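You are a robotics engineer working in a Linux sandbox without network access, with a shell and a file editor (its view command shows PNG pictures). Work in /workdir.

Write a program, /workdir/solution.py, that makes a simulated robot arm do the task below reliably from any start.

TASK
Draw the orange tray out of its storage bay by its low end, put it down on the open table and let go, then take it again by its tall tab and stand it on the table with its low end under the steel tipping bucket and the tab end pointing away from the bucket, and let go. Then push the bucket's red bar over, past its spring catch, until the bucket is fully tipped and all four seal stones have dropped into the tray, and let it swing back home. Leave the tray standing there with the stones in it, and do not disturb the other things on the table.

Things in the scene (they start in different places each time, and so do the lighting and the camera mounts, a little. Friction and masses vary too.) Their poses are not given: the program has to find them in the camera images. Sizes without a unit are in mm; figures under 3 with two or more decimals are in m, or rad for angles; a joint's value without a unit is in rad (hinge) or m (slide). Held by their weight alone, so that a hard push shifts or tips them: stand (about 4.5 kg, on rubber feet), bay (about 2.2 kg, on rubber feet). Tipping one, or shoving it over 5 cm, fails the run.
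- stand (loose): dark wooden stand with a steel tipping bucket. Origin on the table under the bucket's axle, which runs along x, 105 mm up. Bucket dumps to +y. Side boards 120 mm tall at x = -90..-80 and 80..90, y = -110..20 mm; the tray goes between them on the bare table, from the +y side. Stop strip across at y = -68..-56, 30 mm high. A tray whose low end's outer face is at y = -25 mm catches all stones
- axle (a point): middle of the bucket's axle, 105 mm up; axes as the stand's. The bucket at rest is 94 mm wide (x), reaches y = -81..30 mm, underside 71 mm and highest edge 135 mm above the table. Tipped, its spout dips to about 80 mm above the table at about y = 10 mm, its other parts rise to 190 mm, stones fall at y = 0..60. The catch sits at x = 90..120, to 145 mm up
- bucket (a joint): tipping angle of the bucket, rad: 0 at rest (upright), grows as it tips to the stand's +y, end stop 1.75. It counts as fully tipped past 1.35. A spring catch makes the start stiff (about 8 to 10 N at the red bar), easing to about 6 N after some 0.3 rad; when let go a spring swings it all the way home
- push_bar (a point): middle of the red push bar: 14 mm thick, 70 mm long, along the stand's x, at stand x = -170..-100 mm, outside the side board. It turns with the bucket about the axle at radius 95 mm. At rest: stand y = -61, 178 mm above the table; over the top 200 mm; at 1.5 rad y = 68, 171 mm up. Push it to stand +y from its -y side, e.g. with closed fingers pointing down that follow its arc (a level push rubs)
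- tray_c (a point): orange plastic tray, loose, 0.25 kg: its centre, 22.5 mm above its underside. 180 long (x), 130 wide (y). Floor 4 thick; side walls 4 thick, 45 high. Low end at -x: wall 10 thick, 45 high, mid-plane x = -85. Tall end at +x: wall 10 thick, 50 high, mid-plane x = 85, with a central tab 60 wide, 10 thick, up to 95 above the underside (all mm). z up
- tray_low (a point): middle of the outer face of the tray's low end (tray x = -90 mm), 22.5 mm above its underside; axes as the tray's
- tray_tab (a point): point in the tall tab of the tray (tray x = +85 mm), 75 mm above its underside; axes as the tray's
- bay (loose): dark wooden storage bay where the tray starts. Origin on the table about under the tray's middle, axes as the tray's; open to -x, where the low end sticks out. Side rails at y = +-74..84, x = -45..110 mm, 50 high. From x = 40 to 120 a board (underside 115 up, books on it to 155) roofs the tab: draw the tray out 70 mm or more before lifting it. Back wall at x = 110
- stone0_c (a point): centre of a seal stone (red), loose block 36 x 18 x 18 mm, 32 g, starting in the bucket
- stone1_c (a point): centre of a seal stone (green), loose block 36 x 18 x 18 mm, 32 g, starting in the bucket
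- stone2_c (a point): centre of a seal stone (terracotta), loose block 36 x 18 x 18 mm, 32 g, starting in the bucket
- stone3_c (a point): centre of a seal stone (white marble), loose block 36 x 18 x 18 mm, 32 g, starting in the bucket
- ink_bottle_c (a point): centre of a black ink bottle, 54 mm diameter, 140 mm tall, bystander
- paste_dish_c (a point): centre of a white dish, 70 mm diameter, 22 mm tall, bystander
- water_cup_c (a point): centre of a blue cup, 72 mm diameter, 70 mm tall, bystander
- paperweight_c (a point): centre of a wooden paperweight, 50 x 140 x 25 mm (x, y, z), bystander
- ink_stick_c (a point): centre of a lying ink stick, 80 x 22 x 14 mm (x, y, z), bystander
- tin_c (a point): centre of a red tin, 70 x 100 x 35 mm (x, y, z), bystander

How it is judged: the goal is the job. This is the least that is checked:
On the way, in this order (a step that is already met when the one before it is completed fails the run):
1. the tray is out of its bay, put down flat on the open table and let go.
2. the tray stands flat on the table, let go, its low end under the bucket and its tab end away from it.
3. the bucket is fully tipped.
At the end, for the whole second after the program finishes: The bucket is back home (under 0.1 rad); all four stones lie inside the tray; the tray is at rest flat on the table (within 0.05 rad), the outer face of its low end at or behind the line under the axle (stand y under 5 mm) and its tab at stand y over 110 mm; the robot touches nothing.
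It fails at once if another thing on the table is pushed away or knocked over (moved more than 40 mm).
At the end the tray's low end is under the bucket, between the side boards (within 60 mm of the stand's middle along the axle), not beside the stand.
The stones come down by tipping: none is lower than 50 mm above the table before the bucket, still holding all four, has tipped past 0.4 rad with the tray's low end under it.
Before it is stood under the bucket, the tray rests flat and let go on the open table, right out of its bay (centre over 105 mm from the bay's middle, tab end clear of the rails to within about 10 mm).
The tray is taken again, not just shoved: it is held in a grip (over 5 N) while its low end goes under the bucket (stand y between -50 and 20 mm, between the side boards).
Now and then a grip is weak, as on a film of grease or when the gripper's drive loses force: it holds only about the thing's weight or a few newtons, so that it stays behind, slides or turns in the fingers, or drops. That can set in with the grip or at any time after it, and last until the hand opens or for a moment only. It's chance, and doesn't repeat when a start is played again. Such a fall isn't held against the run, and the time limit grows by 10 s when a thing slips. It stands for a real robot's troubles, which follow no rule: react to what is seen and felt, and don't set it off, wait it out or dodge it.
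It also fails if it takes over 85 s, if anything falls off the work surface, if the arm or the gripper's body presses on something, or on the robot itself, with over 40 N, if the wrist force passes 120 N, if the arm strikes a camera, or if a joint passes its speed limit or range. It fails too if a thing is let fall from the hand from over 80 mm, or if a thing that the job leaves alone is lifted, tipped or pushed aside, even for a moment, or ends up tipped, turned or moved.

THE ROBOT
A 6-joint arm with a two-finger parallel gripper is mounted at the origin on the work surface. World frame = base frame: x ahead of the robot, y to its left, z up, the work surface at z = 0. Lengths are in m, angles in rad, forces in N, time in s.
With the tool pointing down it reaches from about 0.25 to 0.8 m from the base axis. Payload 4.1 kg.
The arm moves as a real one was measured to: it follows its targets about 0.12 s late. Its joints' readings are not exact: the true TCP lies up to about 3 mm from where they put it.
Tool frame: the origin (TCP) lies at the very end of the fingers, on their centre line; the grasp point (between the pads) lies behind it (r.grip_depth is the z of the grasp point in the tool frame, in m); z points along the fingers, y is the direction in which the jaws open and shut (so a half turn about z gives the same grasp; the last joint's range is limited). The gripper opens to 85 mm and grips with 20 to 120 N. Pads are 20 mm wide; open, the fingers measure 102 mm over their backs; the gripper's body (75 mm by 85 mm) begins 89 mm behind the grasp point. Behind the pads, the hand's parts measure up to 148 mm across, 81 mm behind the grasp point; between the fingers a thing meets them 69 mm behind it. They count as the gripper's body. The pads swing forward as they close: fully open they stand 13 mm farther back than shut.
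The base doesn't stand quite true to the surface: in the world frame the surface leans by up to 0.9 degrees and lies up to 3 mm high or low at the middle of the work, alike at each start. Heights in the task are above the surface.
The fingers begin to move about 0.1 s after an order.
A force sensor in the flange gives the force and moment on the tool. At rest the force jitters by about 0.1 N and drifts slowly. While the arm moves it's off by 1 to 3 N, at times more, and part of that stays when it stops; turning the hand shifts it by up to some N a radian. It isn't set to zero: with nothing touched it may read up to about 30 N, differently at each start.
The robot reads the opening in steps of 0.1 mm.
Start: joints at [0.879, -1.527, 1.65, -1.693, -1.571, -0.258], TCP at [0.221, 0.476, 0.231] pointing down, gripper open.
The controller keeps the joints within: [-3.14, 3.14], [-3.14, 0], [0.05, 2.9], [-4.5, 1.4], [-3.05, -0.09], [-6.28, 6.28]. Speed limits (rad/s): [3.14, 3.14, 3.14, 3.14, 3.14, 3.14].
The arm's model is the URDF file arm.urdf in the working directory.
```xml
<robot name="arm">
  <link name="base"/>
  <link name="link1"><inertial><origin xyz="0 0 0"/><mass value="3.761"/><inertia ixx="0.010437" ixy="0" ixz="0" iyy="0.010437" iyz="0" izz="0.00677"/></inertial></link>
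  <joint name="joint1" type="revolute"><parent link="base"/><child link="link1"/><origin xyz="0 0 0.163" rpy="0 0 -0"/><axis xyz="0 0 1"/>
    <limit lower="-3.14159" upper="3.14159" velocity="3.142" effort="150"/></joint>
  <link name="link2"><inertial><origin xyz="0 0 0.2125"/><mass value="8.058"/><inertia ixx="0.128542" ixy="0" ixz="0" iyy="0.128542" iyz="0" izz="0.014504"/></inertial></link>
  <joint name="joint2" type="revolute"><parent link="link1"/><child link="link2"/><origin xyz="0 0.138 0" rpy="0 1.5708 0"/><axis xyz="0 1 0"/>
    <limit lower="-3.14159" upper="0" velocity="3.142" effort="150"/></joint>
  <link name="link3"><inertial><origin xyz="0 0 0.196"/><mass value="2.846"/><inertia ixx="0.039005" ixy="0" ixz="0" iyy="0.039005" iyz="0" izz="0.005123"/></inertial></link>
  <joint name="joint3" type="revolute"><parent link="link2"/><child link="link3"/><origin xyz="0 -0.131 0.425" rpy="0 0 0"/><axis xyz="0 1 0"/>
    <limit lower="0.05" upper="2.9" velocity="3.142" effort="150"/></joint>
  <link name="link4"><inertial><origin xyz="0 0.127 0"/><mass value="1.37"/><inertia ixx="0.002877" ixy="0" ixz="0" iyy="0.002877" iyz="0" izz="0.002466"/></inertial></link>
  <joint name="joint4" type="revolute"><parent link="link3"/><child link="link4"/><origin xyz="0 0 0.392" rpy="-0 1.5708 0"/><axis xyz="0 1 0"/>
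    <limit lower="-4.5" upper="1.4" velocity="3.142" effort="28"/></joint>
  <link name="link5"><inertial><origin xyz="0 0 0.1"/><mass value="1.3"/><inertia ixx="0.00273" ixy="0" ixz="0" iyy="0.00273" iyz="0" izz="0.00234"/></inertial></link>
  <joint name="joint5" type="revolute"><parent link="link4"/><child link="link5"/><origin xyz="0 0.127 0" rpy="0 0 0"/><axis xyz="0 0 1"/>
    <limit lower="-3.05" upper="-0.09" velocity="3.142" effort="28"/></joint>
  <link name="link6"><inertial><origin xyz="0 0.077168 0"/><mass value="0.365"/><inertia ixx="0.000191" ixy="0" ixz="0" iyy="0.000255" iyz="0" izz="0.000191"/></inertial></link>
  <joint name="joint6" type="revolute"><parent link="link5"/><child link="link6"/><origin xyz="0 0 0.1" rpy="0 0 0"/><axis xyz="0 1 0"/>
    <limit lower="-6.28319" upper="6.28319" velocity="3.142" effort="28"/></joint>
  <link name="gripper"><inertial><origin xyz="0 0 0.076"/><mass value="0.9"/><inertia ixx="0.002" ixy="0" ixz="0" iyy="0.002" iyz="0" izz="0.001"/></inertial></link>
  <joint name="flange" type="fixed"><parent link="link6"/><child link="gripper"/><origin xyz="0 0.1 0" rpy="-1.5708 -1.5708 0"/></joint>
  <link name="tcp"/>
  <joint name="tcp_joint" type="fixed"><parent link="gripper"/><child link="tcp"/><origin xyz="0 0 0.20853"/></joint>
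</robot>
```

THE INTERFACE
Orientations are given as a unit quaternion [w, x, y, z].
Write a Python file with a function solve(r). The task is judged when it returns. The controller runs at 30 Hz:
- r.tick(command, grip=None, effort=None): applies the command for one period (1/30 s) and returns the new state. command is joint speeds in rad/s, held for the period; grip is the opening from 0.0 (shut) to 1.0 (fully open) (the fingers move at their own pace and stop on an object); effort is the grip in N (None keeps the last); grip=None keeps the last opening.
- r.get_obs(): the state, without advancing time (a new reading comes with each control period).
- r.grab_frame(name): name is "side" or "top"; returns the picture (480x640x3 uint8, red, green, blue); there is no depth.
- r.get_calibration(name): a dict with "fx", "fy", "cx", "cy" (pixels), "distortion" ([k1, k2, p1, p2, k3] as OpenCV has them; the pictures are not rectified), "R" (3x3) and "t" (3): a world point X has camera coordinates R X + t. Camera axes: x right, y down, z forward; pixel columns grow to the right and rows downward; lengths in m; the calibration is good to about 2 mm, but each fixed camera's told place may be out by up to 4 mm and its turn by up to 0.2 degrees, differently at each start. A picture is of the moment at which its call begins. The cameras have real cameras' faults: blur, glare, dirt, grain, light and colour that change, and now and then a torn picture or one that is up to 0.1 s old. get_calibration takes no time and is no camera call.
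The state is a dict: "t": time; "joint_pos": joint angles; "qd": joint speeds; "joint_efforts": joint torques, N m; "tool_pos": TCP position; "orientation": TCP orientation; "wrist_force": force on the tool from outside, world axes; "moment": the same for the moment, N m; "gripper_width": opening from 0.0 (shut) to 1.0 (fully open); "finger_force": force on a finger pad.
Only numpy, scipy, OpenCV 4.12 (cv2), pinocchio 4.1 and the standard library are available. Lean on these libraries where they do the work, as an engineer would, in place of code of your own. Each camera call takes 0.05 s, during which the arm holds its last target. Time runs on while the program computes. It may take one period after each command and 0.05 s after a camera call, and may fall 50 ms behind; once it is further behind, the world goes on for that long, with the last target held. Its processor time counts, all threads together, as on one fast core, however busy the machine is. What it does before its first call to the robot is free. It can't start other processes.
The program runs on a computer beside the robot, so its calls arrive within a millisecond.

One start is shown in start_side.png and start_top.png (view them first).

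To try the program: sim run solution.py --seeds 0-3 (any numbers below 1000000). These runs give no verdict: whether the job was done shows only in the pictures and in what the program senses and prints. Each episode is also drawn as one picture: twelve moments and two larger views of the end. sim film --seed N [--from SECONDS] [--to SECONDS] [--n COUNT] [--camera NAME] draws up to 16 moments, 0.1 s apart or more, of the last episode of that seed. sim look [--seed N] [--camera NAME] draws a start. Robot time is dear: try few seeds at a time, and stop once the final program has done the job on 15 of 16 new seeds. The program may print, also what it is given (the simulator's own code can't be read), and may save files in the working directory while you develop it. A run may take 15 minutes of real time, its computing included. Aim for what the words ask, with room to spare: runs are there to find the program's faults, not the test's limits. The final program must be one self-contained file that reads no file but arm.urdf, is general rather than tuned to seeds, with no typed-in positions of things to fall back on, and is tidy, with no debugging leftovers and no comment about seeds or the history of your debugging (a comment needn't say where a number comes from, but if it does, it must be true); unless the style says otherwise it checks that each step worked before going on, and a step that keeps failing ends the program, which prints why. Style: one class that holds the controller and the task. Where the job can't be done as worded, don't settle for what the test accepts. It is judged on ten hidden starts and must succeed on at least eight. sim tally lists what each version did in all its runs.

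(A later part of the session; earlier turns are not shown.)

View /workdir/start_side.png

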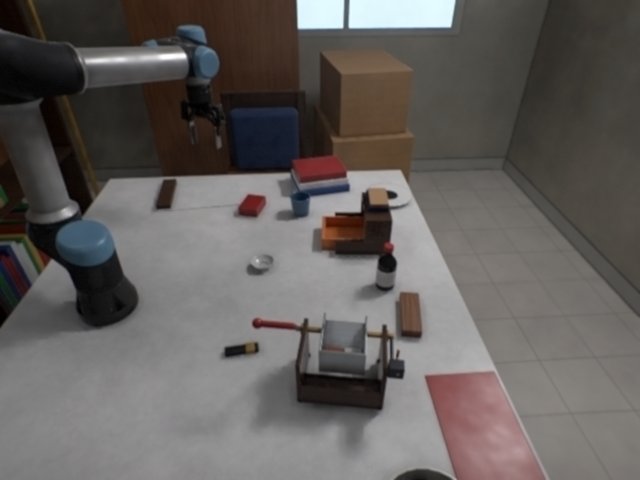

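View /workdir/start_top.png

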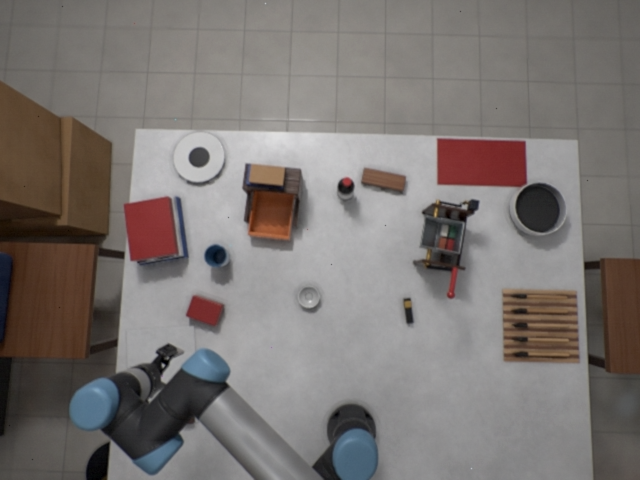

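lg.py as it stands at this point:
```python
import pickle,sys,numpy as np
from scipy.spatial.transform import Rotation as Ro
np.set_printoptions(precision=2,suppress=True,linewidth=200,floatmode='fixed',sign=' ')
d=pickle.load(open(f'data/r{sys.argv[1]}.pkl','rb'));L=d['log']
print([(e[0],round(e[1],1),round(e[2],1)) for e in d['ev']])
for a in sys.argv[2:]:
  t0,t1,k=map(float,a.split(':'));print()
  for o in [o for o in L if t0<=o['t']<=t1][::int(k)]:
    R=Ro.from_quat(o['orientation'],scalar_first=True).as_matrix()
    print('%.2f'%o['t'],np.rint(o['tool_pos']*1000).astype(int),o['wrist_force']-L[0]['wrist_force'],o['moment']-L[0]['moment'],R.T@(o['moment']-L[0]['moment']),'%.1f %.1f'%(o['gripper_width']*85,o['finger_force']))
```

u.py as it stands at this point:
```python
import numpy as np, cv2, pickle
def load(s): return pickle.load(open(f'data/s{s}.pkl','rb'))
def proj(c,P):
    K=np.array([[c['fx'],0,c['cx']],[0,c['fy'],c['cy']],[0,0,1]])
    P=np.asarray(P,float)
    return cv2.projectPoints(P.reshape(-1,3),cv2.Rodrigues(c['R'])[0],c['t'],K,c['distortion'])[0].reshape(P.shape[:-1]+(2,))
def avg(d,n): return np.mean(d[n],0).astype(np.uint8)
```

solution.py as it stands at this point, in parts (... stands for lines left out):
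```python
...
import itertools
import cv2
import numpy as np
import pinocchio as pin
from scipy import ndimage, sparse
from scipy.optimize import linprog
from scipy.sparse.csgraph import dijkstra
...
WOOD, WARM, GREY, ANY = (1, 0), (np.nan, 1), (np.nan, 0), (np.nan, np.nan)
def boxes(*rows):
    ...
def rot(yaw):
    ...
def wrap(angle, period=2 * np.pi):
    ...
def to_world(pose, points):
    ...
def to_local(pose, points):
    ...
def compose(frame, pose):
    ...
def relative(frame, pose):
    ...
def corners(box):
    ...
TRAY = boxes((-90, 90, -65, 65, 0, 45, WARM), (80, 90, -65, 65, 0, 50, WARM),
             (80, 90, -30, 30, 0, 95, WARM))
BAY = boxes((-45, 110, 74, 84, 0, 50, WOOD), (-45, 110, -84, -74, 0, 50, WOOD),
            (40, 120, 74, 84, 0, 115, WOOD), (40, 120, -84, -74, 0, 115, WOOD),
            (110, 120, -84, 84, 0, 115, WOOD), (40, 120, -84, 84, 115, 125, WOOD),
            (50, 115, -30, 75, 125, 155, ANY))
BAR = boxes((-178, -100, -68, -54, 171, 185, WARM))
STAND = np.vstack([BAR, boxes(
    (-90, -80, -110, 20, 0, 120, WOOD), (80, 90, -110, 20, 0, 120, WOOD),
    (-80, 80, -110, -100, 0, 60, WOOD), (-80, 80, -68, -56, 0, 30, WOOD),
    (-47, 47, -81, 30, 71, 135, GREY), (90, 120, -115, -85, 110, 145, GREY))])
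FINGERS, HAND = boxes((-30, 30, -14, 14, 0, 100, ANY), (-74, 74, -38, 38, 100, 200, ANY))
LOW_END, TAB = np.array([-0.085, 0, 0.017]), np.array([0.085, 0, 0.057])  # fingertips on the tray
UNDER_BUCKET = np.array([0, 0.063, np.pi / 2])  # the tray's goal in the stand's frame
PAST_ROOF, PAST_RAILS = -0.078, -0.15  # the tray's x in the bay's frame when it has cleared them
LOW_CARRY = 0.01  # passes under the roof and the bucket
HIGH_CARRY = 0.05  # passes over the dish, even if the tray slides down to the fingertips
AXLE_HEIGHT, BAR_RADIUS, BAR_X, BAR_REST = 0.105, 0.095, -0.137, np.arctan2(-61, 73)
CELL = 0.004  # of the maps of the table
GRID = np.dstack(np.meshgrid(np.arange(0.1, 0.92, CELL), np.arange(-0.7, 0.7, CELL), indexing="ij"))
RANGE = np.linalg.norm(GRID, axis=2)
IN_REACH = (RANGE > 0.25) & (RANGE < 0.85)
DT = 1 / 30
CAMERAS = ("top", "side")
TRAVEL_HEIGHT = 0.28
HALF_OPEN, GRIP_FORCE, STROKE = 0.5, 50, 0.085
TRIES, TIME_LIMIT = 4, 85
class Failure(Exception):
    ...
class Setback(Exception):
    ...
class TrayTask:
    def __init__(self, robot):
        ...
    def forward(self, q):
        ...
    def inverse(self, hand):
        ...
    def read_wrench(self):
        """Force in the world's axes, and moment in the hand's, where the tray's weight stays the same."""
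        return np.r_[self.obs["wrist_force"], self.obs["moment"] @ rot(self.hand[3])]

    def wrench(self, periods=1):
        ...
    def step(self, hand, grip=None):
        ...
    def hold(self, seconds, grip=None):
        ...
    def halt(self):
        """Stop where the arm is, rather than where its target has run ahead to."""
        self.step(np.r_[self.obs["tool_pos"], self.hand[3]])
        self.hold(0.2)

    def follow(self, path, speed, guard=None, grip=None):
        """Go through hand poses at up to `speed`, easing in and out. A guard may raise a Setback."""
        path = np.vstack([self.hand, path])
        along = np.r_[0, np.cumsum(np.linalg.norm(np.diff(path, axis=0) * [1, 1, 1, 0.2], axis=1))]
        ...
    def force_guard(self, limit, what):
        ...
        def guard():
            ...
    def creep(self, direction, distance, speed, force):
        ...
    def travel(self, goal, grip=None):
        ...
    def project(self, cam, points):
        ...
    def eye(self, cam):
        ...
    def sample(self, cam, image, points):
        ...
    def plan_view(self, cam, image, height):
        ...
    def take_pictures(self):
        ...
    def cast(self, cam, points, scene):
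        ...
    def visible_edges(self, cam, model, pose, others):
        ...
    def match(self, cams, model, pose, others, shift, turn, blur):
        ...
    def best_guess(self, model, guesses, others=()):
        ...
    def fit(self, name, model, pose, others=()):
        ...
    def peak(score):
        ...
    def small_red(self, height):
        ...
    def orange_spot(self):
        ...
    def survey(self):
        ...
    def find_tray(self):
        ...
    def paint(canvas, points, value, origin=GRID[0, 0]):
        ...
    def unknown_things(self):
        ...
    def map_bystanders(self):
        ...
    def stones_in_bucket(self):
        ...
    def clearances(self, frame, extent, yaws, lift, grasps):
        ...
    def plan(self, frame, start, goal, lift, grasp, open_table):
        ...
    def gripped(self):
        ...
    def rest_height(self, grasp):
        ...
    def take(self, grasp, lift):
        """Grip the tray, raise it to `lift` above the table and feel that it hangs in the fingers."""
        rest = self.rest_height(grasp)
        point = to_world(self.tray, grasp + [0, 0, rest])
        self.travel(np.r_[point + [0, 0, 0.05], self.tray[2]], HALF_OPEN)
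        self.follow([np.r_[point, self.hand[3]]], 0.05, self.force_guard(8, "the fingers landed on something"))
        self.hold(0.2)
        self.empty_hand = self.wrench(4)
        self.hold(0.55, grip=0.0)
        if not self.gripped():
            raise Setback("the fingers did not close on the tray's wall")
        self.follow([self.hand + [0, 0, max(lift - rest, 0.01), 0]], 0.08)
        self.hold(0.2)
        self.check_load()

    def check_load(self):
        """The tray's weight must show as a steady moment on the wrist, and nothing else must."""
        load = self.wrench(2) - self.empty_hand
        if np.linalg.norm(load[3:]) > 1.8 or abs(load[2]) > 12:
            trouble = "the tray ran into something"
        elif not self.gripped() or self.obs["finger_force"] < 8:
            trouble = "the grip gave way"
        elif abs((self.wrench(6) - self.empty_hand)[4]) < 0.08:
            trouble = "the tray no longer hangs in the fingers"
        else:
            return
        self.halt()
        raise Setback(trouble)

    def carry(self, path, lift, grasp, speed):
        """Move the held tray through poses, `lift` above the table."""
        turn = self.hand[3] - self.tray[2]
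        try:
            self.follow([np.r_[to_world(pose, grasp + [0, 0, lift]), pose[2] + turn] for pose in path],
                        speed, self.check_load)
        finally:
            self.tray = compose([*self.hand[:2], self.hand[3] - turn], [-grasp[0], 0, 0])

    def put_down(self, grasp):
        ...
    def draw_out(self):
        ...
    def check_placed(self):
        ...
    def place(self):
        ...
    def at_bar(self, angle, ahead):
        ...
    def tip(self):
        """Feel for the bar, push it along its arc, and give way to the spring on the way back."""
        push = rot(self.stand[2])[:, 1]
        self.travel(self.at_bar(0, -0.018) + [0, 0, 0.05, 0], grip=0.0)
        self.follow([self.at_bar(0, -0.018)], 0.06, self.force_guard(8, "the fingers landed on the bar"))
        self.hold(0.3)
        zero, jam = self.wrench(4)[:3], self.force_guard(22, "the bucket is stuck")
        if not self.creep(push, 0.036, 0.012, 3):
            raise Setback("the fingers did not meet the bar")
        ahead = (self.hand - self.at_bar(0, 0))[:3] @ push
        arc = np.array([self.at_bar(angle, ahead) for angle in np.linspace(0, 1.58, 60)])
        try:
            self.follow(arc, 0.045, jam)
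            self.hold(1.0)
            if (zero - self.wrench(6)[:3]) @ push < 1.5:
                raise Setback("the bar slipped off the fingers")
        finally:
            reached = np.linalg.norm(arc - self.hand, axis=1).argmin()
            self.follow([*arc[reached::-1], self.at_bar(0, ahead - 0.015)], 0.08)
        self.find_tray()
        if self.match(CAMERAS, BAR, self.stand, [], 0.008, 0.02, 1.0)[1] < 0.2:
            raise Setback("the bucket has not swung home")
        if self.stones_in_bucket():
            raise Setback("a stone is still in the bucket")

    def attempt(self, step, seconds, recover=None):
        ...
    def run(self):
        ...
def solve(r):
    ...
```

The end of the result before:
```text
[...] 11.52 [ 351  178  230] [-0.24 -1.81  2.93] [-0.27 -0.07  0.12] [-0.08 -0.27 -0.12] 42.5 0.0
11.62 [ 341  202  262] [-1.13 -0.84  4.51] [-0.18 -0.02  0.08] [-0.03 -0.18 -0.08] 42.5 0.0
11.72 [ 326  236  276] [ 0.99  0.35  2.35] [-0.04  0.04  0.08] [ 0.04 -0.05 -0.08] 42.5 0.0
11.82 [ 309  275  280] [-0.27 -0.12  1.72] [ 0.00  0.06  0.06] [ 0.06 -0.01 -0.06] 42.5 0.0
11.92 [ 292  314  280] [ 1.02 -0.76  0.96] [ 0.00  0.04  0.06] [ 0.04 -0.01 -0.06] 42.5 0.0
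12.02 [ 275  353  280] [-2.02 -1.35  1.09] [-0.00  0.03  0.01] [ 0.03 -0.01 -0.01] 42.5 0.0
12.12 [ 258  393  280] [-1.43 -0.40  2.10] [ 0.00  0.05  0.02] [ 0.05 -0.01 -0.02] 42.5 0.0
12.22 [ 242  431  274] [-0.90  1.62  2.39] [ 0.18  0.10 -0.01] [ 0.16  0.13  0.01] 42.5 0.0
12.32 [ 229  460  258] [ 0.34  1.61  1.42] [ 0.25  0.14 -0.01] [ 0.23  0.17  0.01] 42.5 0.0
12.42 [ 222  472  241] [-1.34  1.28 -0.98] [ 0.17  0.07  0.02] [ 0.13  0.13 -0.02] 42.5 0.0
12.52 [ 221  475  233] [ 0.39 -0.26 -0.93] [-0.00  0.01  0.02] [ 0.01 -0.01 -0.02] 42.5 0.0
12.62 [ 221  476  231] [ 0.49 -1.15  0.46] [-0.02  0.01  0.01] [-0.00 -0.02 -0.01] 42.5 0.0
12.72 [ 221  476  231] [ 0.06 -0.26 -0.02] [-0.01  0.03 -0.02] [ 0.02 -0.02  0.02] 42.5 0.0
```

```bash
cd /workdir; cat > an.py <<'E'
import pickle,sys,numpy as np
from scipy.spatial.transform import Rotation as Ro
np.set_printoptions(precision=2,suppress=True,linewidth=200)
for s in sys.argv[1:]:
    d=pickle.load(open(f'data/r{s}.pkl','rb'));L=d['log'];t=np.array([o['t'] for o in L])
    R=Ro.from_quat([o['orientation'] for o in L],scalar_first=True).as_matrix()
    M=np.einsum('nji,nj->ni',R,np.array([o['moment'] for o in L]))[:,0]
    P=np.array([o['tool_pos'] for o in L]);A=np.zeros_like(P);A[2:]=np.diff(P,2,axis=0)*900;A=np.einsum('nji,nj->ni',R,A)[:,1]
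    ff=np.array([o['finger_force'] for o in L]);ev=d['ev']
    for i,e in enumerate(ev):
        if e[0]!='take':continue
        c=[];j=i+1
        while ev[j][0]=='carry': c.append(ev[j]);j+=1
        if not c: continue
        k=np.where((t<=e[2])&(t>e[1])&(ff==0))[0][-1]-7;m0=M[k-4:k].mean()
        idx=np.where((t>c[0][1]+(.8 if int(s)<6 else 0))&(t<=c[-1][2])&(ff>30))[0]
        m=M-m0;sg=np.sign(np.median(m[idx]));kk=np.polyfit(A[idx],m[idx],1)[0]
        f=lambda x,n:(sg*np.convolve(x,np.ones(n)/n)[idx])
        print(s,'%.1f med %.2f k %.2f'%(e[1],sg*np.median(m[idx]),kk),np.array([f(m,n).min() for n in (6,12,18)]),'comp',np.array([f(m-.3*A,n).min() for n in (4,6,12)]),np.array([f(m+.3*A,n).min() for n in (4,6,12)]))
E
python an.py 1 2 3 4 5 6 10; python lg.py 10 7.5:12:3 48:52.5:3; sim film --seed 6 --from 9.3 --to 19.5 --n 12 --camera side
```

```text
1 0.0 med 0.28 k 0.26 [0.16 0.19 0.21] comp [0.25 0.25 0.26] [0.03 0.04 0.1 ]
1 22.2 med 0.20 k 0.28 [0.13 0.15 0.14] comp [0.18 0.19 0.19] [0.06 0.07 0.1 ]
2 0.0 med 0.22 k 0.24 [0.11 0.13 0.15] comp [0.18 0.18 0.19] [-0.03 -0.01  0.04]
2 19.8 med 0.14 k 0.22 [0.09 0.1  0.11] comp [0.11 0.11 0.12] [0.02 0.02 0.05]
3 0.0 med 0.26 k 0.23 [0.15 0.17 0.19] comp [0.19 0.2  0.22] [0.01 0.03 0.08]
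3 20.4 med 0.17 k 0.24 [0.11 0.12 0.13] comp [0.15 0.15 0.16] [0.05 0.05 0.07]
4 0.0 med 0.14 k 0.23 [0.01 0.02 0.02] comp [0.02 0.03 0.04] [-0.08 -0.06 -0.03]
4 19.6 med 0.16 k 0.29 [0.09 0.11 0.12] comp [0.11 0.11 0.12] [0.01 0.02 0.06]
5 0.0 med 0.68 k 0.53 [0.15 0.17 0.18] comp [0.22 0.23 0.24] [0.03 0.03 0.08]
5 19.9 med 0.30 k 0.18 [0.25 0.26 0.2 ] comp [0.26 0.26 0.26] [0.17 0.18 0.21]
6 0.0 med 0.24 k 0.24 [0.1  0.14 0.16] comp [0.19 0.19 0.2 ] [-0.05 -0.04  0.03]
6 12.7 med 0.23 k 0.29 [0.05 0.08 0.1 ] comp [0.05 0.07 0.09] [-0.04  0.    0.06]
6 26.9 med 0.18 k 0.56 [0.13 0.14 0.14] comp [0.12 0.13 0.13] [0.12 0.13 0.14]
6 41.8 med 0.16 k 0.28 [0.09 0.12 0.13] comp [0.14 0.14 0.14] [0.01 0.02 0.08]
10 0.0 med 0.20 k 0.16 [0.08 0.13 0.16] comp [-0.01  0.12  0.18] [-0.06 -0.04  0.07]
10 14.7 med 0.28 k 0.24 [0.11 0.13 0.16] comp [0.17 0.18 0.2 ] [-0.05 -0.02  0.03]
10 27.7 med 0.22 k 0.19 [0.17 0.19 0.2 ] comp [0.19 0.19 0.2 ] [0.13 0.13 0.16]
10 41.4 med 0.15 k 0.24 [0.03 0.07 0.1 ] comp [0.12 0.12 0.13] [-0.11 -0.07  0.01]
10 55.2 med 0.12 k 0.18 [0.11 0.11 0.11] comp [0.11 0.11 0.11] [0.11 0.11 0.11]
[('survey', 0.0, 0.0), ('take', 0.0, 6.7), ('carry', 6.7, 7.7), ('carry', 7.7, 8.4), ('carry', 8.4, 9.0), ('creep', 9.2, 10.9), ('creep', 10.9, 12.3), ('put_down', 9.0, 12.8), ('find_tray', 12.8, 14.7), ('take', 14.7, 20.6), ('carry', 20.6, 24.4), ('put_down', 24.4, 25.1), ('find_tray', 25.1, 27.7), ('take', 27.7, 34.1), ('carry', 34.1, 35.5), ('creep', 35.6, 37.4), ('creep', 37.4, 38.1), ('put_down', 35.5, 38.6), ('find_tray', 38.6, 41.4), ('take', 41.4, 47.3), ('carry', 47.3, 50.3), ('creep', 50.5, 50.6), ('creep', 50.6, 51.9), ('put_down', 50.3, 52.4), ('find_tray', 52.4, 55.2), ('take', 55.2, 61.4), ('carry', 61.4, 62.1), ('creep', 62.3, 62.4), ('creep', 62.4, 64.0), ('put_down', 62.1, 64.4), ('find_tray', 64.4, 67.2), ('creep', 71.9, 73.8), ('find_tray', 80.9, 83.7), ('tip', 67.2, 83.7)]

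7.52 [ 474  245   27] [-0.81 -2.25 -1.19] [ 0.09  0.11  0.08] [ 0.10  0.11 -0.08] 6.9 51.0
7.62 [ 466  244   27] [-0.86 -1.85 -2.18] [ 0.09  0.19  0.11] [ 0.17  0.12 -0.11] 6.9 51.0
7.72 [ 461  244   27] [ 0.08 -2.27 -2.10] [ 0.09  0.20  0.09] [ 0.18  0.12 -0.09] 6.9 51.0
7.82 [ 459  244   27] [ 0.42 -1.68 -2.76] [ 0.10  0.14  0.13] [ 0.12  0.12 -0.13] 6.9 51.0
7.92 [ 459  244   28] [-0.09 -2.25 -2.56] [ 0.09  0.09  0.10] [ 0.08  0.10 -0.10] 6.9 51.0
8.02 [ 459  244   32] [-0.27 -2.32 -3.77] [ 0.11  0.08  0.11] [ 0.07  0.12 -0.11] 6.9 51.0
8.12 [ 459  244   39] [-0.76 -0.30 -3.08] [ 0.10  0.09  0.10] [ 0.07  0.11 -0.10] 6.9 51.0
8.22 [ 459  244   49] [-2.41 -1.62 -2.58] [ 0.11  0.09  0.08] [ 0.07  0.12 -0.08] 6.9 51.0
8.32 [ 459  244   58] [ 0.18 -1.21 -0.59] [ 0.07  0.09  0.12] [ 0.08  0.08 -0.12] 6.9 51.0
8.42 [ 459  244   64] [-0.88 -1.31 -2.01] [ 0.10  0.08  0.10] [ 0.07  0.10 -0.10] 6.9 51.1
8.52 [ 459  244   66] [-0.11 -1.47 -2.43] [ 0.09  0.07  0.08] [ 0.06  0.10 -0.08] 6.9 51.1
8.62 [ 458  244   67] [-0.22 -1.47 -1.40] [ 0.10 -0.03  0.11] [-0.04  0.10 -0.11] 6.9 51.1
8.72 [ 454  243   67] [ 0.37 -1.08 -2.64] [ 0.12 -0.04  0.12] [-0.05  0.11 -0.12] 6.9 51.0
8.82 [ 446  242   67] [-1.13 -2.17 -3.79] [ 0.00  0.33  0.11] [ 0.33  0.05 -0.11] 6.9 51.1
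8.92 [ 446  242   67] [-0.42 -1.41 -2.88] [ 0.13 -0.01  0.09] [-0.02  0.13 -0.09] 6.9 51.0
9.02 [ 448  242   67] [ 0.12 -1.72 -2.08] [ 0.10  0.06  0.09] [ 0.05  0.10 -0.09] 6.9 51.0
9.12 [ 449  242   67] [-0.02 -2.45 -2.15] [ 0.10  0.08  0.10] [ 0.06  0.11 -0.10] 6.9 51.0
9.22 [ 449  242   67] [ 0.29 -2.33 -2.27] [ 0.11  0.07  0.10] [ 0.06  0.12 -0.10] 6.9 51.0
9.32 [ 449  242   66] [ 0.00 -2.60 -2.96] [ 0.14  0.07  0.09] [ 0.06  0.15 -0.09] 6.9 51.0
9.42 [ 449  242   64] [-0.07 -2.17 -2.01] [ 0.11  0.08  0.10] [ 0.06  0.12 -0.10] 6.9 51.0
9.52 [ 449  242   62] [-0.54 -1.71 -2.46] [ 0.11  0.09  0.11] [ 0.08  0.12 -0.11] 6.9 51.0
9.62 [ 449  242   59] [-0.67 -1.35 -2.70] [ 0.09  0.08  0.09] [ 0.07  0.10 -0.09] 6.9 51.0
9.72 [ 449  242   57] [-0.17 -1.42 -1.38] [ 0.10  0.05  0.10] [ 0.04  0.10 -0.10] 6.9 51.0
9.82 [ 449  242   54] [-1.22 -1.61 -1.95] [ 0.10  0.06  0.10] [ 0.04  0.11 -0.10] 6.9 51.0
9.92 [ 449  242   52] [-0.54 -1.63 -1.94] [ 0.09  0.05  0.11] [ 0.04  0.09 -0.11] 6.9 51.0
10.02 [ 449  242   49] [-1.27 -1.28 -2.35] [ 0.08  0.04  0.10] [ 0.03  0.08 -0.10] 6.9 51.0
10.12 [ 449  242   47] [-0.92 -1.75 -1.88] [ 0.08  0.06  0.08] [ 0.05  0.09 -0.08] 6.9 51.0
10.22 [ 449  242   44] [-0.41 -1.54 -2.34] [ 0.09  0.09  0.09] [ 0.08  0.10 -0.09] 6.9 51.0
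10.32 [ 449  242   42] [-0.44 -1.55 -1.90] [ 0.09  0.07  0.13] [ 0.06  0.10 -0.13] 6.9 51.0
10.42 [ 449  242   39] [-0.02 -1.52 -2.46] [ 0.09  0.06  0.12] [ 0.05  0.09 -0.12] 6.9 51.0
10.52 [ 449  242   37] [-0.26 -2.00 -2.48] [ 0.10  0.08  0.11] [ 0.07  0.11 -0.11] 6.9 51.0
10.62 [ 449  242   34] [-0.21 -1.78 -2.29] [ 0.09  0.05  0.11] [ 0.04  0.10 -0.11] 6.9 51.0
10.72 [ 449  242   32] [-0.06 -1.87 -2.23] [ 0.09  0.08  0.13] [ 0.07  0.10 -0.13] 6.9 51.0
10.82 [ 449  242   29] [-0.15 -2.13 -0.89] [ 0.08  0.06  0.10] [ 0.05  0.08 -0.10] 6.9 51.0
10.92 [ 449  242   27] [-0.64 -1.49 -1.62] [ 0.08  0.06  0.08] [ 0.05  0.09 -0.08] 6.9 51.0
11.02 [ 449  242   25] [-0.37 -1.31 -2.34] [ 0.06  0.05  0.10] [ 0.04  0.07 -0.10] 6.9 51.0
11.12 [ 449  242   24] [-0.71 -1.68 -1.68] [ 0.11  0.07  0.11] [ 0.05  0.12 -0.11] 6.9 51.0
11.22 [ 449  242   23] [-0.56 -1.24 -2.38] [ 0.09  0.08  0.10] [ 0.06  0.10 -0.10] 6.9 51.0
11.32 [ 449  242   22] [-0.32 -1.78 -2.07] [ 0.10  0.09  0.09] [ 0.07  0.11 -0.09] 6.9 51.0
11.42 [ 449  242   22] [-0.43 -1.56 -2.20] [ 0.09  0.08  0.12] [ 0.07  0.10 -0.12] 6.9 51.0
11.52 [ 449  242   21] [-0.23 -1.85 -2.11] [ 0.09  0.06  0.10] [ 0.05  0.09 -0.10] 6.9 51.0
11.62 [ 449  242   21] [ 0.08 -2.17 -2.01] [ 0.08  0.07  0.09] [ 0.06  0.09 -0.09] 6.9 51.0
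11.72 [ 449  242   20] [-0.20 -1.59 -2.08] [ 0.09  0.07  0.11] [ 0.05  0.10 -0.11] 6.9 51.0
11.82 [ 449  242   19] [-0.02 -1.29 -2.36] [ 0.11  0.05  0.10] [ 0.04  0.11 -0.10] 6.9 51.0
11.92 [ 449  242   19] [-0.67 -1.47 -1.72] [ 0.09  0.03  0.10] [ 0.02  0.09 -0.10] 6.9 51.2

48.00 [ 602   41   67] [ 1.64 -4.34 -2.10] [ 0.59  0.00 -0.18] [-0.59  0.03  0.18] 7.7 52.3
48.10 [ 603   34   67] [ 2.63 -3.76 -2.44] [ 0.60  0.00 -0.16] [-0.59  0.04  0.16] 7.7 52.3
48.20 [ 606   27   67] [ 1.99 -2.92 -1.75] [ 0.62 -0.04 -0.14] [-0.63  0.01  0.14] 7.7 52.3
48.30 [ 609   21   67] [ 2.32 -3.64 -2.53] [ 0.60 -0.05 -0.14] [-0.60  0.01  0.14] 7.7 52.3
48.40 [ 614   15   67] [ 1.86 -3.00 -3.01] [ 0.59 -0.05 -0.14] [-0.60  0.01  0.14] 7.7 52.3
48.50 [ 618    9   67] [ 2.61 -2.85 -2.39] [ 0.58 -0.04 -0.13] [-0.59  0.03  0.13] 7.7 52.3
48.60 [ 623    3   67] [ 1.97 -3.14 -2.51] [ 0.62 -0.06 -0.13] [-0.62  0.01  0.13] 7.7 52.3
48.70 [629  -3  67] [ 2.72 -4.35 -2.60] [ 0.59 -0.08 -0.15] [-0.60 -0.00  0.15] 7.7 52.3
48.80 [635  -8  67] [ 3.06 -3.74 -2.95] [ 0.58 -0.06 -0.12] [-0.58  0.02  0.12] 7.7 52.3
48.90 [641 -13  67] [ 2.13 -3.91 -1.59] [ 0.60 -0.05 -0.14] [-0.60  0.03  0.14] 7.7 52.3
49.00 [647 -18  67] [ 2.49 -2.36 -2.05] [ 0.63 -0.10 -0.10] [-0.63 -0.02  0.10] 7.7 52.3
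49.10 [652 -24  67] [ 2.41 -2.68 -1.36] [ 0.62 -0.10 -0.12] [-0.63 -0.02  0.12] 7.7 52.3
49.20 [656 -31  67] [ 2.36 -3.00 -1.79] [ 0.63 -0.13 -0.11] [-0.64 -0.04  0.11] 7.7 52.3
49.30 [658 -39  67] [ 3.03 -3.94 -2.47] [ 0.61 -0.11 -0.11] [-0.62 -0.03  0.11] 7.7 52.3
49.40 [660 -46  67] [ 2.75 -3.48 -2.26] [ 0.62 -0.13 -0.13] [-0.63 -0.05  0.13] 7.7 52.3
49.50 [660 -54  67] [ 3.24 -3.00 -2.15] [ 0.59 -0.05 -0.14] [-0.60  0.02  0.14] 7.7 52.3
49.60 [659 -62  67] [ 3.56 -3.27 -1.78] [ 0.61 -0.08 -0.13] [-0.62  0.00  0.13] 7.7 52.3
49.70 [659 -70  67] [ 2.56 -3.59 -2.44] [ 0.61 -0.07 -0.15] [-0.61  0.01  0.15] 7.7 52.3
49.80 [658 -78  67] [ 2.65 -3.16 -1.68] [ 0.58 -0.07 -0.12] [-0.59  0.00  0.12] 7.7 52.3
49.90 [657 -85  67] [ 2.56 -3.23 -1.77] [ 0.55 -0.04 -0.12] [-0.55  0.03  0.12] 7.7 52.3
50.00 [656 -91  67] [ 2.12 -3.37 -3.08] [ 0.51 -0.04 -0.12] [-0.51  0.02  0.12] 7.7 52.3
50.10 [655 -94  67] [ 2.11 -4.73 -2.37] [ 0.38 -0.04 -0.12] [-0.38  0.01  0.12] 7.7 52.3
50.20 [655 -93  67] [ 1.99 -3.26 -2.66] [ 0.62 -0.07 -0.14] [-0.63  0.01  0.14] 7.7 52.3
50.30 [656 -93  67] [ 2.25 -3.54 -2.43] [ 0.61 -0.05 -0.12] [-0.61  0.03  0.12] 7.7 52.3
50.40 [656 -93  67] [ 2.43 -3.53 -2.78] [ 0.61 -0.06 -0.13] [-0.61  0.02  0.13] 7.7 52.3
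50.50 [656 -93  67] [ 2.27 -3.40 -2.47] [ 0.60 -0.06 -0.13] [-0.60  0.02  0.13] 7.7 52.3
50.60 [656 -93  66] [ 2.00 -3.24 -1.97] [ 0.59 -0.07 -0.13] [-0.60  0.00  0.13] 7.7 52.3
50.70 [655 -93  64] [ 2.64 -3.66 -1.89] [ 0.62 -0.07 -0.14] [-0.62  0.01  0.14] 7.7 52.3
50.80 [656 -93  63] [ 2.83 -4.09 -2.26] [ 0.63 -0.05 -0.16] [-0.63  0.03  0.16] 7.7 52.3
50.90 [656 -93  63] [ 2.59 -4.08 -2.16] [ 0.61 -0.06 -0.14] [-0.61  0.02  0.14] 7.7 52.3
51.00 [656 -93  62] [ 2.35 -4.18 -2.35] [ 0.62 -0.07 -0.14] [-0.62  0.01  0.14] 7.7 52.3
51.10 [656 -93  61] [ 2.12 -3.64 -2.65] [ 0.59 -0.06 -0.15] [-0.59  0.02  0.15] 7.7 52.3
51.20 [656 -93  61] [ 2.53 -4.04 -2.38] [ 0.59 -0.07 -0.17] [-0.59  0.01  0.17] 7.7 52.3
51.30 [656 -93  60] [ 1.69 -4.02 -1.63] [ 0.54 -0.07 -0.14] [-0.55  0.00  0.14] 7.7 52.3
51.40 [656 -93  60] [ 2.23 -3.42 -0.51] [ 0.48 -0.09 -0.15] [-0.49 -0.03  0.15] 7.7 52.4
51.50 [656 -93  59] [ 2.43 -2.98  0.37] [ 0.44 -0.09 -0.13] [-0.45 -0.03  0.13] 7.7 52.4
51.60 [656 -93  59] [ 2.56 -2.82  0.99] [ 0.39 -0.05 -0.15] [-0.39  0.00  0.15] 7.7 52.4
51.70 [656 -93  58] [ 1.24 -2.29  5.79] [ 0.41  0.31 -0.17] [-0.37  0.37  0.17] 7.7 52.9
51.80 [656 -93  58] [ 2.25 -2.92  1.07] [ 0.25 -0.06 -0.13] [-0.25 -0.03  0.13] 7.7 52.4
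51.90 [656 -93  59] [ 2.20 -3.22  0.89] [ 0.25 -0.06 -0.14] [-0.25 -0.03  0.14] 7.7 52.4
52.00 [656 -93  59] [ 2.26 -2.91  0.85] [ 0.22 -0.08 -0.14] [-0.23 -0.05  0.14] 7.7 52.4
52.10 [656 -93  58] [ 2.67 -3.34  0.58] [ 0.47 -0.06 -0.13] [-0.48  0.00  0.13] 21.0 0.0
52.20 [656 -93  58] [ 2.64 -3.32  0.62] [ 0.48 -0.08 -0.15] [-0.49 -0.01  0.15] 35.9 0.0
52.30 [656 -93  58] [ 2.53 -3.15  0.46] [ 0.46 -0.06 -0.13] [-0.47  0.00  0.13] 42.5 0.0
52.40 [656 -93  58] [ 2.72 -3.50  0.51] [ 0.47 -0.05 -0.13] [-0.47  0.01  0.13] 42.5 0.0
52.50 [656 -93  59] [ 2.86 -3.10 -0.59] [ 0.48 -0.07 -0.14] [-0.48 -0.01  0.14] 42.5 0.0
picture: /workdir/pics/part_0_6.png
```

View /workdir/pics/part_0_6.png

```bash
cd /workdir; python - <<'E'
s=open('solution.py').read()
def rep(a,b):
    global s
    assert s.count(a)==1,a
    s=s.replace(a,b)
rep('''        self.hold(0.2)
        self.check_load()

    def check_load(self):
        """The tray's weight must show as a steady moment on the wrist, and nothing else must."""
''','''        self.hold(0.3)
        self.check_grip()
        weight = self.wrench(4) - self.empty_hand
        if weight[2] > -1.0 and np.linalg.norm(weight[3:]) < 0.07:
            raise Setback("the tray stayed behind")

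    def check_grip(self):
        """Stop if the tray is lost, is barely held, or meets something."""
''')
rep('''        elif abs((self.wrench(6) - self.empty_hand)[4]) < 0.08:
            trouble = "the tray no longer hangs in the fingers"
''','')
rep("speed, self.check_load)","speed, self.check_grip)")
rep('''        """Force in the world's axes, and moment in the hand's, where the tray's weight stays the same."""
        return np.r_[self.obs["wrist_force"], self.obs["moment"] @ rot(self.hand[3])]''','''        return np.r_[self.obs["wrist_force"], self.obs["moment"]]''')
open('solution.py','w').write(s)
E
cat > chk.py <<'E'
import pickle,sys,numpy as np,cv2
from solution import *
from u import load
class R:
    def __init__(s,cal,fr,o): s.cal=cal;s.fr={n:[f for m,f in fr if m==n] for n in CAMERAS};s.o=o
    def get_calibration(s,n): return s.cal[n]
    def get_obs(s): return s.o
    def grab_frame(s,n): return s.fr[n].pop(0)
def odd(v):
    x, y = np.meshgrid(np.arange(-0.034, 0.035, 0.002), np.arange(-0.066, -0.015, 0.002))
    floor = v.sample("top", v.rgb["top"], to_world(v.stand, np.dstack([x, y, np.full_like(x, 0.088)])))
    floor = cv2.blur(floor, (5, 5));o = floor - np.median(floor, axis=(0, 1))
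    return '%.2f %.2f'%(np.ptp(o, axis=2).max(), o.mean(axis=2).max())
for s in sys.argv[1:]:
    d=pickle.load(open(f'data/r{s}.pkl','rb'));v=TrayTask(R(d['cal'],d['frames'][-12:],d['log'][0]))
    v.tray,v.stand,v.bay=d['ev'][-1][3:]
    v.take_pictures();a=odd(v);b0=v.plan_view('top',v.rgb['top'],0);v.take_pictures();b1=v.plan_view('top',v.rgb['top'],0)
    _,hid=v.unknown_things();D=cv2.GaussianBlur(b1-b0,(0,0),1);D-=cv2.GaussianBlur(D,(0,0),8);D=abs(D).max(2)
    near=np.linalg.norm(GRID-v.tray[:2],axis=2)<.3
    print(s,'full',a,'empty',odd(v),'bar %.2f'%v.match(CAMERAS, BAR, v.stand, [], 0.008, 0.02, 1.0)[1],'diff out %.2f in %.2f'%(D[near&~hid].max(),D[hid].max()))
E
python chk.py 1 2 3 4 5 6 10; for s in 1 4; do python lg.py $s 38:48:9 | tail -n +3 | cut -c1-45; done
```

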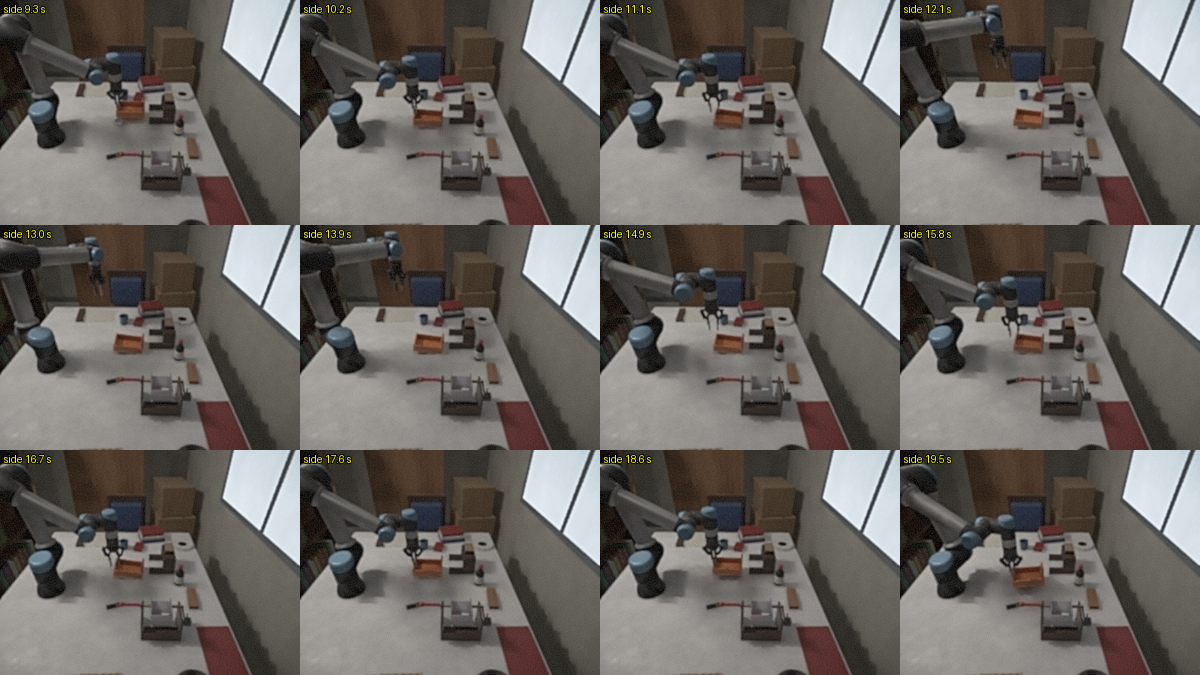

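```text
1 full 0.30 0.68 empty 0.02 0.11 bar 0.60 diff out 0.03 in 0.44
2 full 0.29 0.42 empty 0.02 0.16 bar 0.50 diff out 0.05 in 0.52
3 full 0.29 0.62 empty 0.03 0.09 bar 0.58 diff out 0.02 in 0.60
4 full 0.30 0.78 empty 0.07 0.21 bar 0.70 diff out 0.02 in 0.62
5 full 0.33 0.49 empty 0.01 0.08 bar 0.60 diff out 0.02 in 0.42
6 full 0.26 0.76 empty 0.03 0.23 bar 0.61 diff out 0.04 in 0.60
10 full 0.31 0.69 empty 0.04 0.19 bar 0.50 diff out 0.03 in 0.45
38.02 [ 221  476  243] [-7.08  9.93  0.61] [ 
38.32 [ 221  476  232] [-6.78  9.38  0.26] [ 
39.02 [ 221  476  231] [-6.23  9.22  0.29] [ 
39.33 [ 221  476  235] [-7.21 11.07 -0.55] [ 
39.62 [ 221  476  247] [-6.42  9.89  0.33] [ 
39.92 [ 222  472  250] [-6.82 10.76  0.22] [ 
40.23 [ 255  380  250] [-6.40 13.47 -0.52] [ 
40.52 [ 303  243  250] [-7.81  9.97 -2.07] [ 
40.83 [ 351  105  250] [-6.65 10.63  1.68] [ 
41.12 [398 -34 250] [-5.00  8.75  1.82] [ 0.1
41.42 [ 446 -173  251] [-9.37  8.26  3.02] [ 
41.73 [ 482 -281  250] [-8.89  6.30  0.98] [-
42.02 [ 487 -294  246] [-9.22  8.13  0.74] [ 
42.33 [ 487 -294  218] [-7.88  7.21  0.84] [ 
42.62 [ 487 -294  205] [-9.09  7.44  0.23] [ 
42.92 [ 487 -294  205] [-9.39  6.98  0.28] [ 
43.23 [ 487 -294  195] [-10.54   7.67   0.09]
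43.52 [ 487 -294  177] [-10.01   7.50   0.56]
43.83 [ 487 -294  162] [-7.83  7.09  0.70] [ 
44.12 [ 487 -294  160] [-9.12  6.84  1.06] [ 
44.42 [ 487 -293  160] [-9.60  6.92  0.86] [ 
44.73 [ 486 -289  160] [-9.05  6.67 -0.72] [ 
45.02 [ 485 -286  160] [-8.70  6.46  0.03] [ 
45.33 [ 485 -283  160] [-7.75  2.11 -1.03] [-
45.62 [ 485 -283  160] [-8.39  4.44 -0.38] [-
45.92 [ 484 -279  163] [-7.10  1.76 -2.49] [-
46.23 [ 483 -270  170] [-6.35 -2.70 -1.43] [-
46.52 [ 481 -259  176] [-9.56 -2.42  6.15] [-
46.83 [ 480 -248  180] [-9.68 -2.39  9.14] [-
47.12 [ 478 -237  182] [-9.01 -0.79  8.29] [-
47.42 [ 476 -225  183] [-8.37 -0.61  7.83] [-
47.73 [ 474 -213  182] [-8.46  1.84  6.69] [-
38.00 [ 484 -293  203] [ 6.73  5.65 -0.34] [ 
38.30 [ 484 -293  200] [ 6.49  5.48  0.61] [ 
38.60 [ 484 -293  185] [ 7.44  6.29 -0.11] [ 
38.90 [ 484 -293  168] [ 6.19  6.36 -0.48] [ 
39.20 [ 484 -293  154] [ 6.64  6.36  0.19] [ 
39.50 [ 484 -293  153] [ 6.74  5.95  0.21] [ 
39.80 [ 484 -291  153] [ 6.24  6.44 -0.48] [ 
40.10 [ 484 -288  153] [ 6.52  5.86  0.12] [ 
40.40 [ 485 -284  153] [ 7.10  6.00 -0.37] [ 
40.70 [ 486 -280  153] [ 7.05  5.82  0.26] [ 
41.00 [ 486 -277  153] [ 6.84  5.95  0.09] [ 
41.30 [ 486 -275  153] [ 6.42  2.48 -1.22] [-
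41.60 [ 486 -275  153] [ 6.73  3.28 -1.86] [-
41.90 [ 487 -269  158] [ 8.28 -0.89 -5.50] [-
42.20 [ 489 -259  165] [ 7.98 -0.72 -4.84] [-
42.50 [ 491 -247  172] [ 6.93  2.01 -4.08] [-
42.80 [ 493 -234  176] [ 7.52  0.51 -4.95] [-
43.10 [ 495 -221  179] [ 6.93  1.26 -4.95] [-
43.40 [ 497 -208  180] [ 5.89 -0.22 -4.27] [-
43.70 [ 499 -195  179] [ 5.36  1.24 -2.78] [-
44.00 [ 501 -182  176] [ 5.73  0.08 -0.45] [-
44.30 [ 503 -170  172] [ 3.41  1.12  1.04] [-
44.60 [ 505 -158  165] [ 4.16  0.97  4.26] [-
44.90 [ 507 -148  157] [ 2.65  2.75  3.83] [-
45.20 [ 508 -143  152] [ 2.86  2.15  3.53] [-
45.50 [ 508 -143  152] [ 3.26  1.82  3.59] [-
45.80 [ 508 -143  152] [ 3.05  1.44  3.46] [-
46.10 [ 508 -143  152] [ 3.08  1.59  3.37] [-
46.40 [ 507 -144  153] [ 3.73  2.09  2.16] [-
46.70 [ 505 -159  165] [ 4.21  2.91  0.77] [-
47.00 [ 502 -180  176] [ 6.89  1.02 -1.58] [-
47.30 [ 498 -203  180] [ 7.69  1.14 -3.70] [-
47.60 [ 494 -226  178] [ 8.31  2.86 -3.39] [-
47.90 [ 491 -248  171] [ 7.80  5.49 -0.71] [-
```

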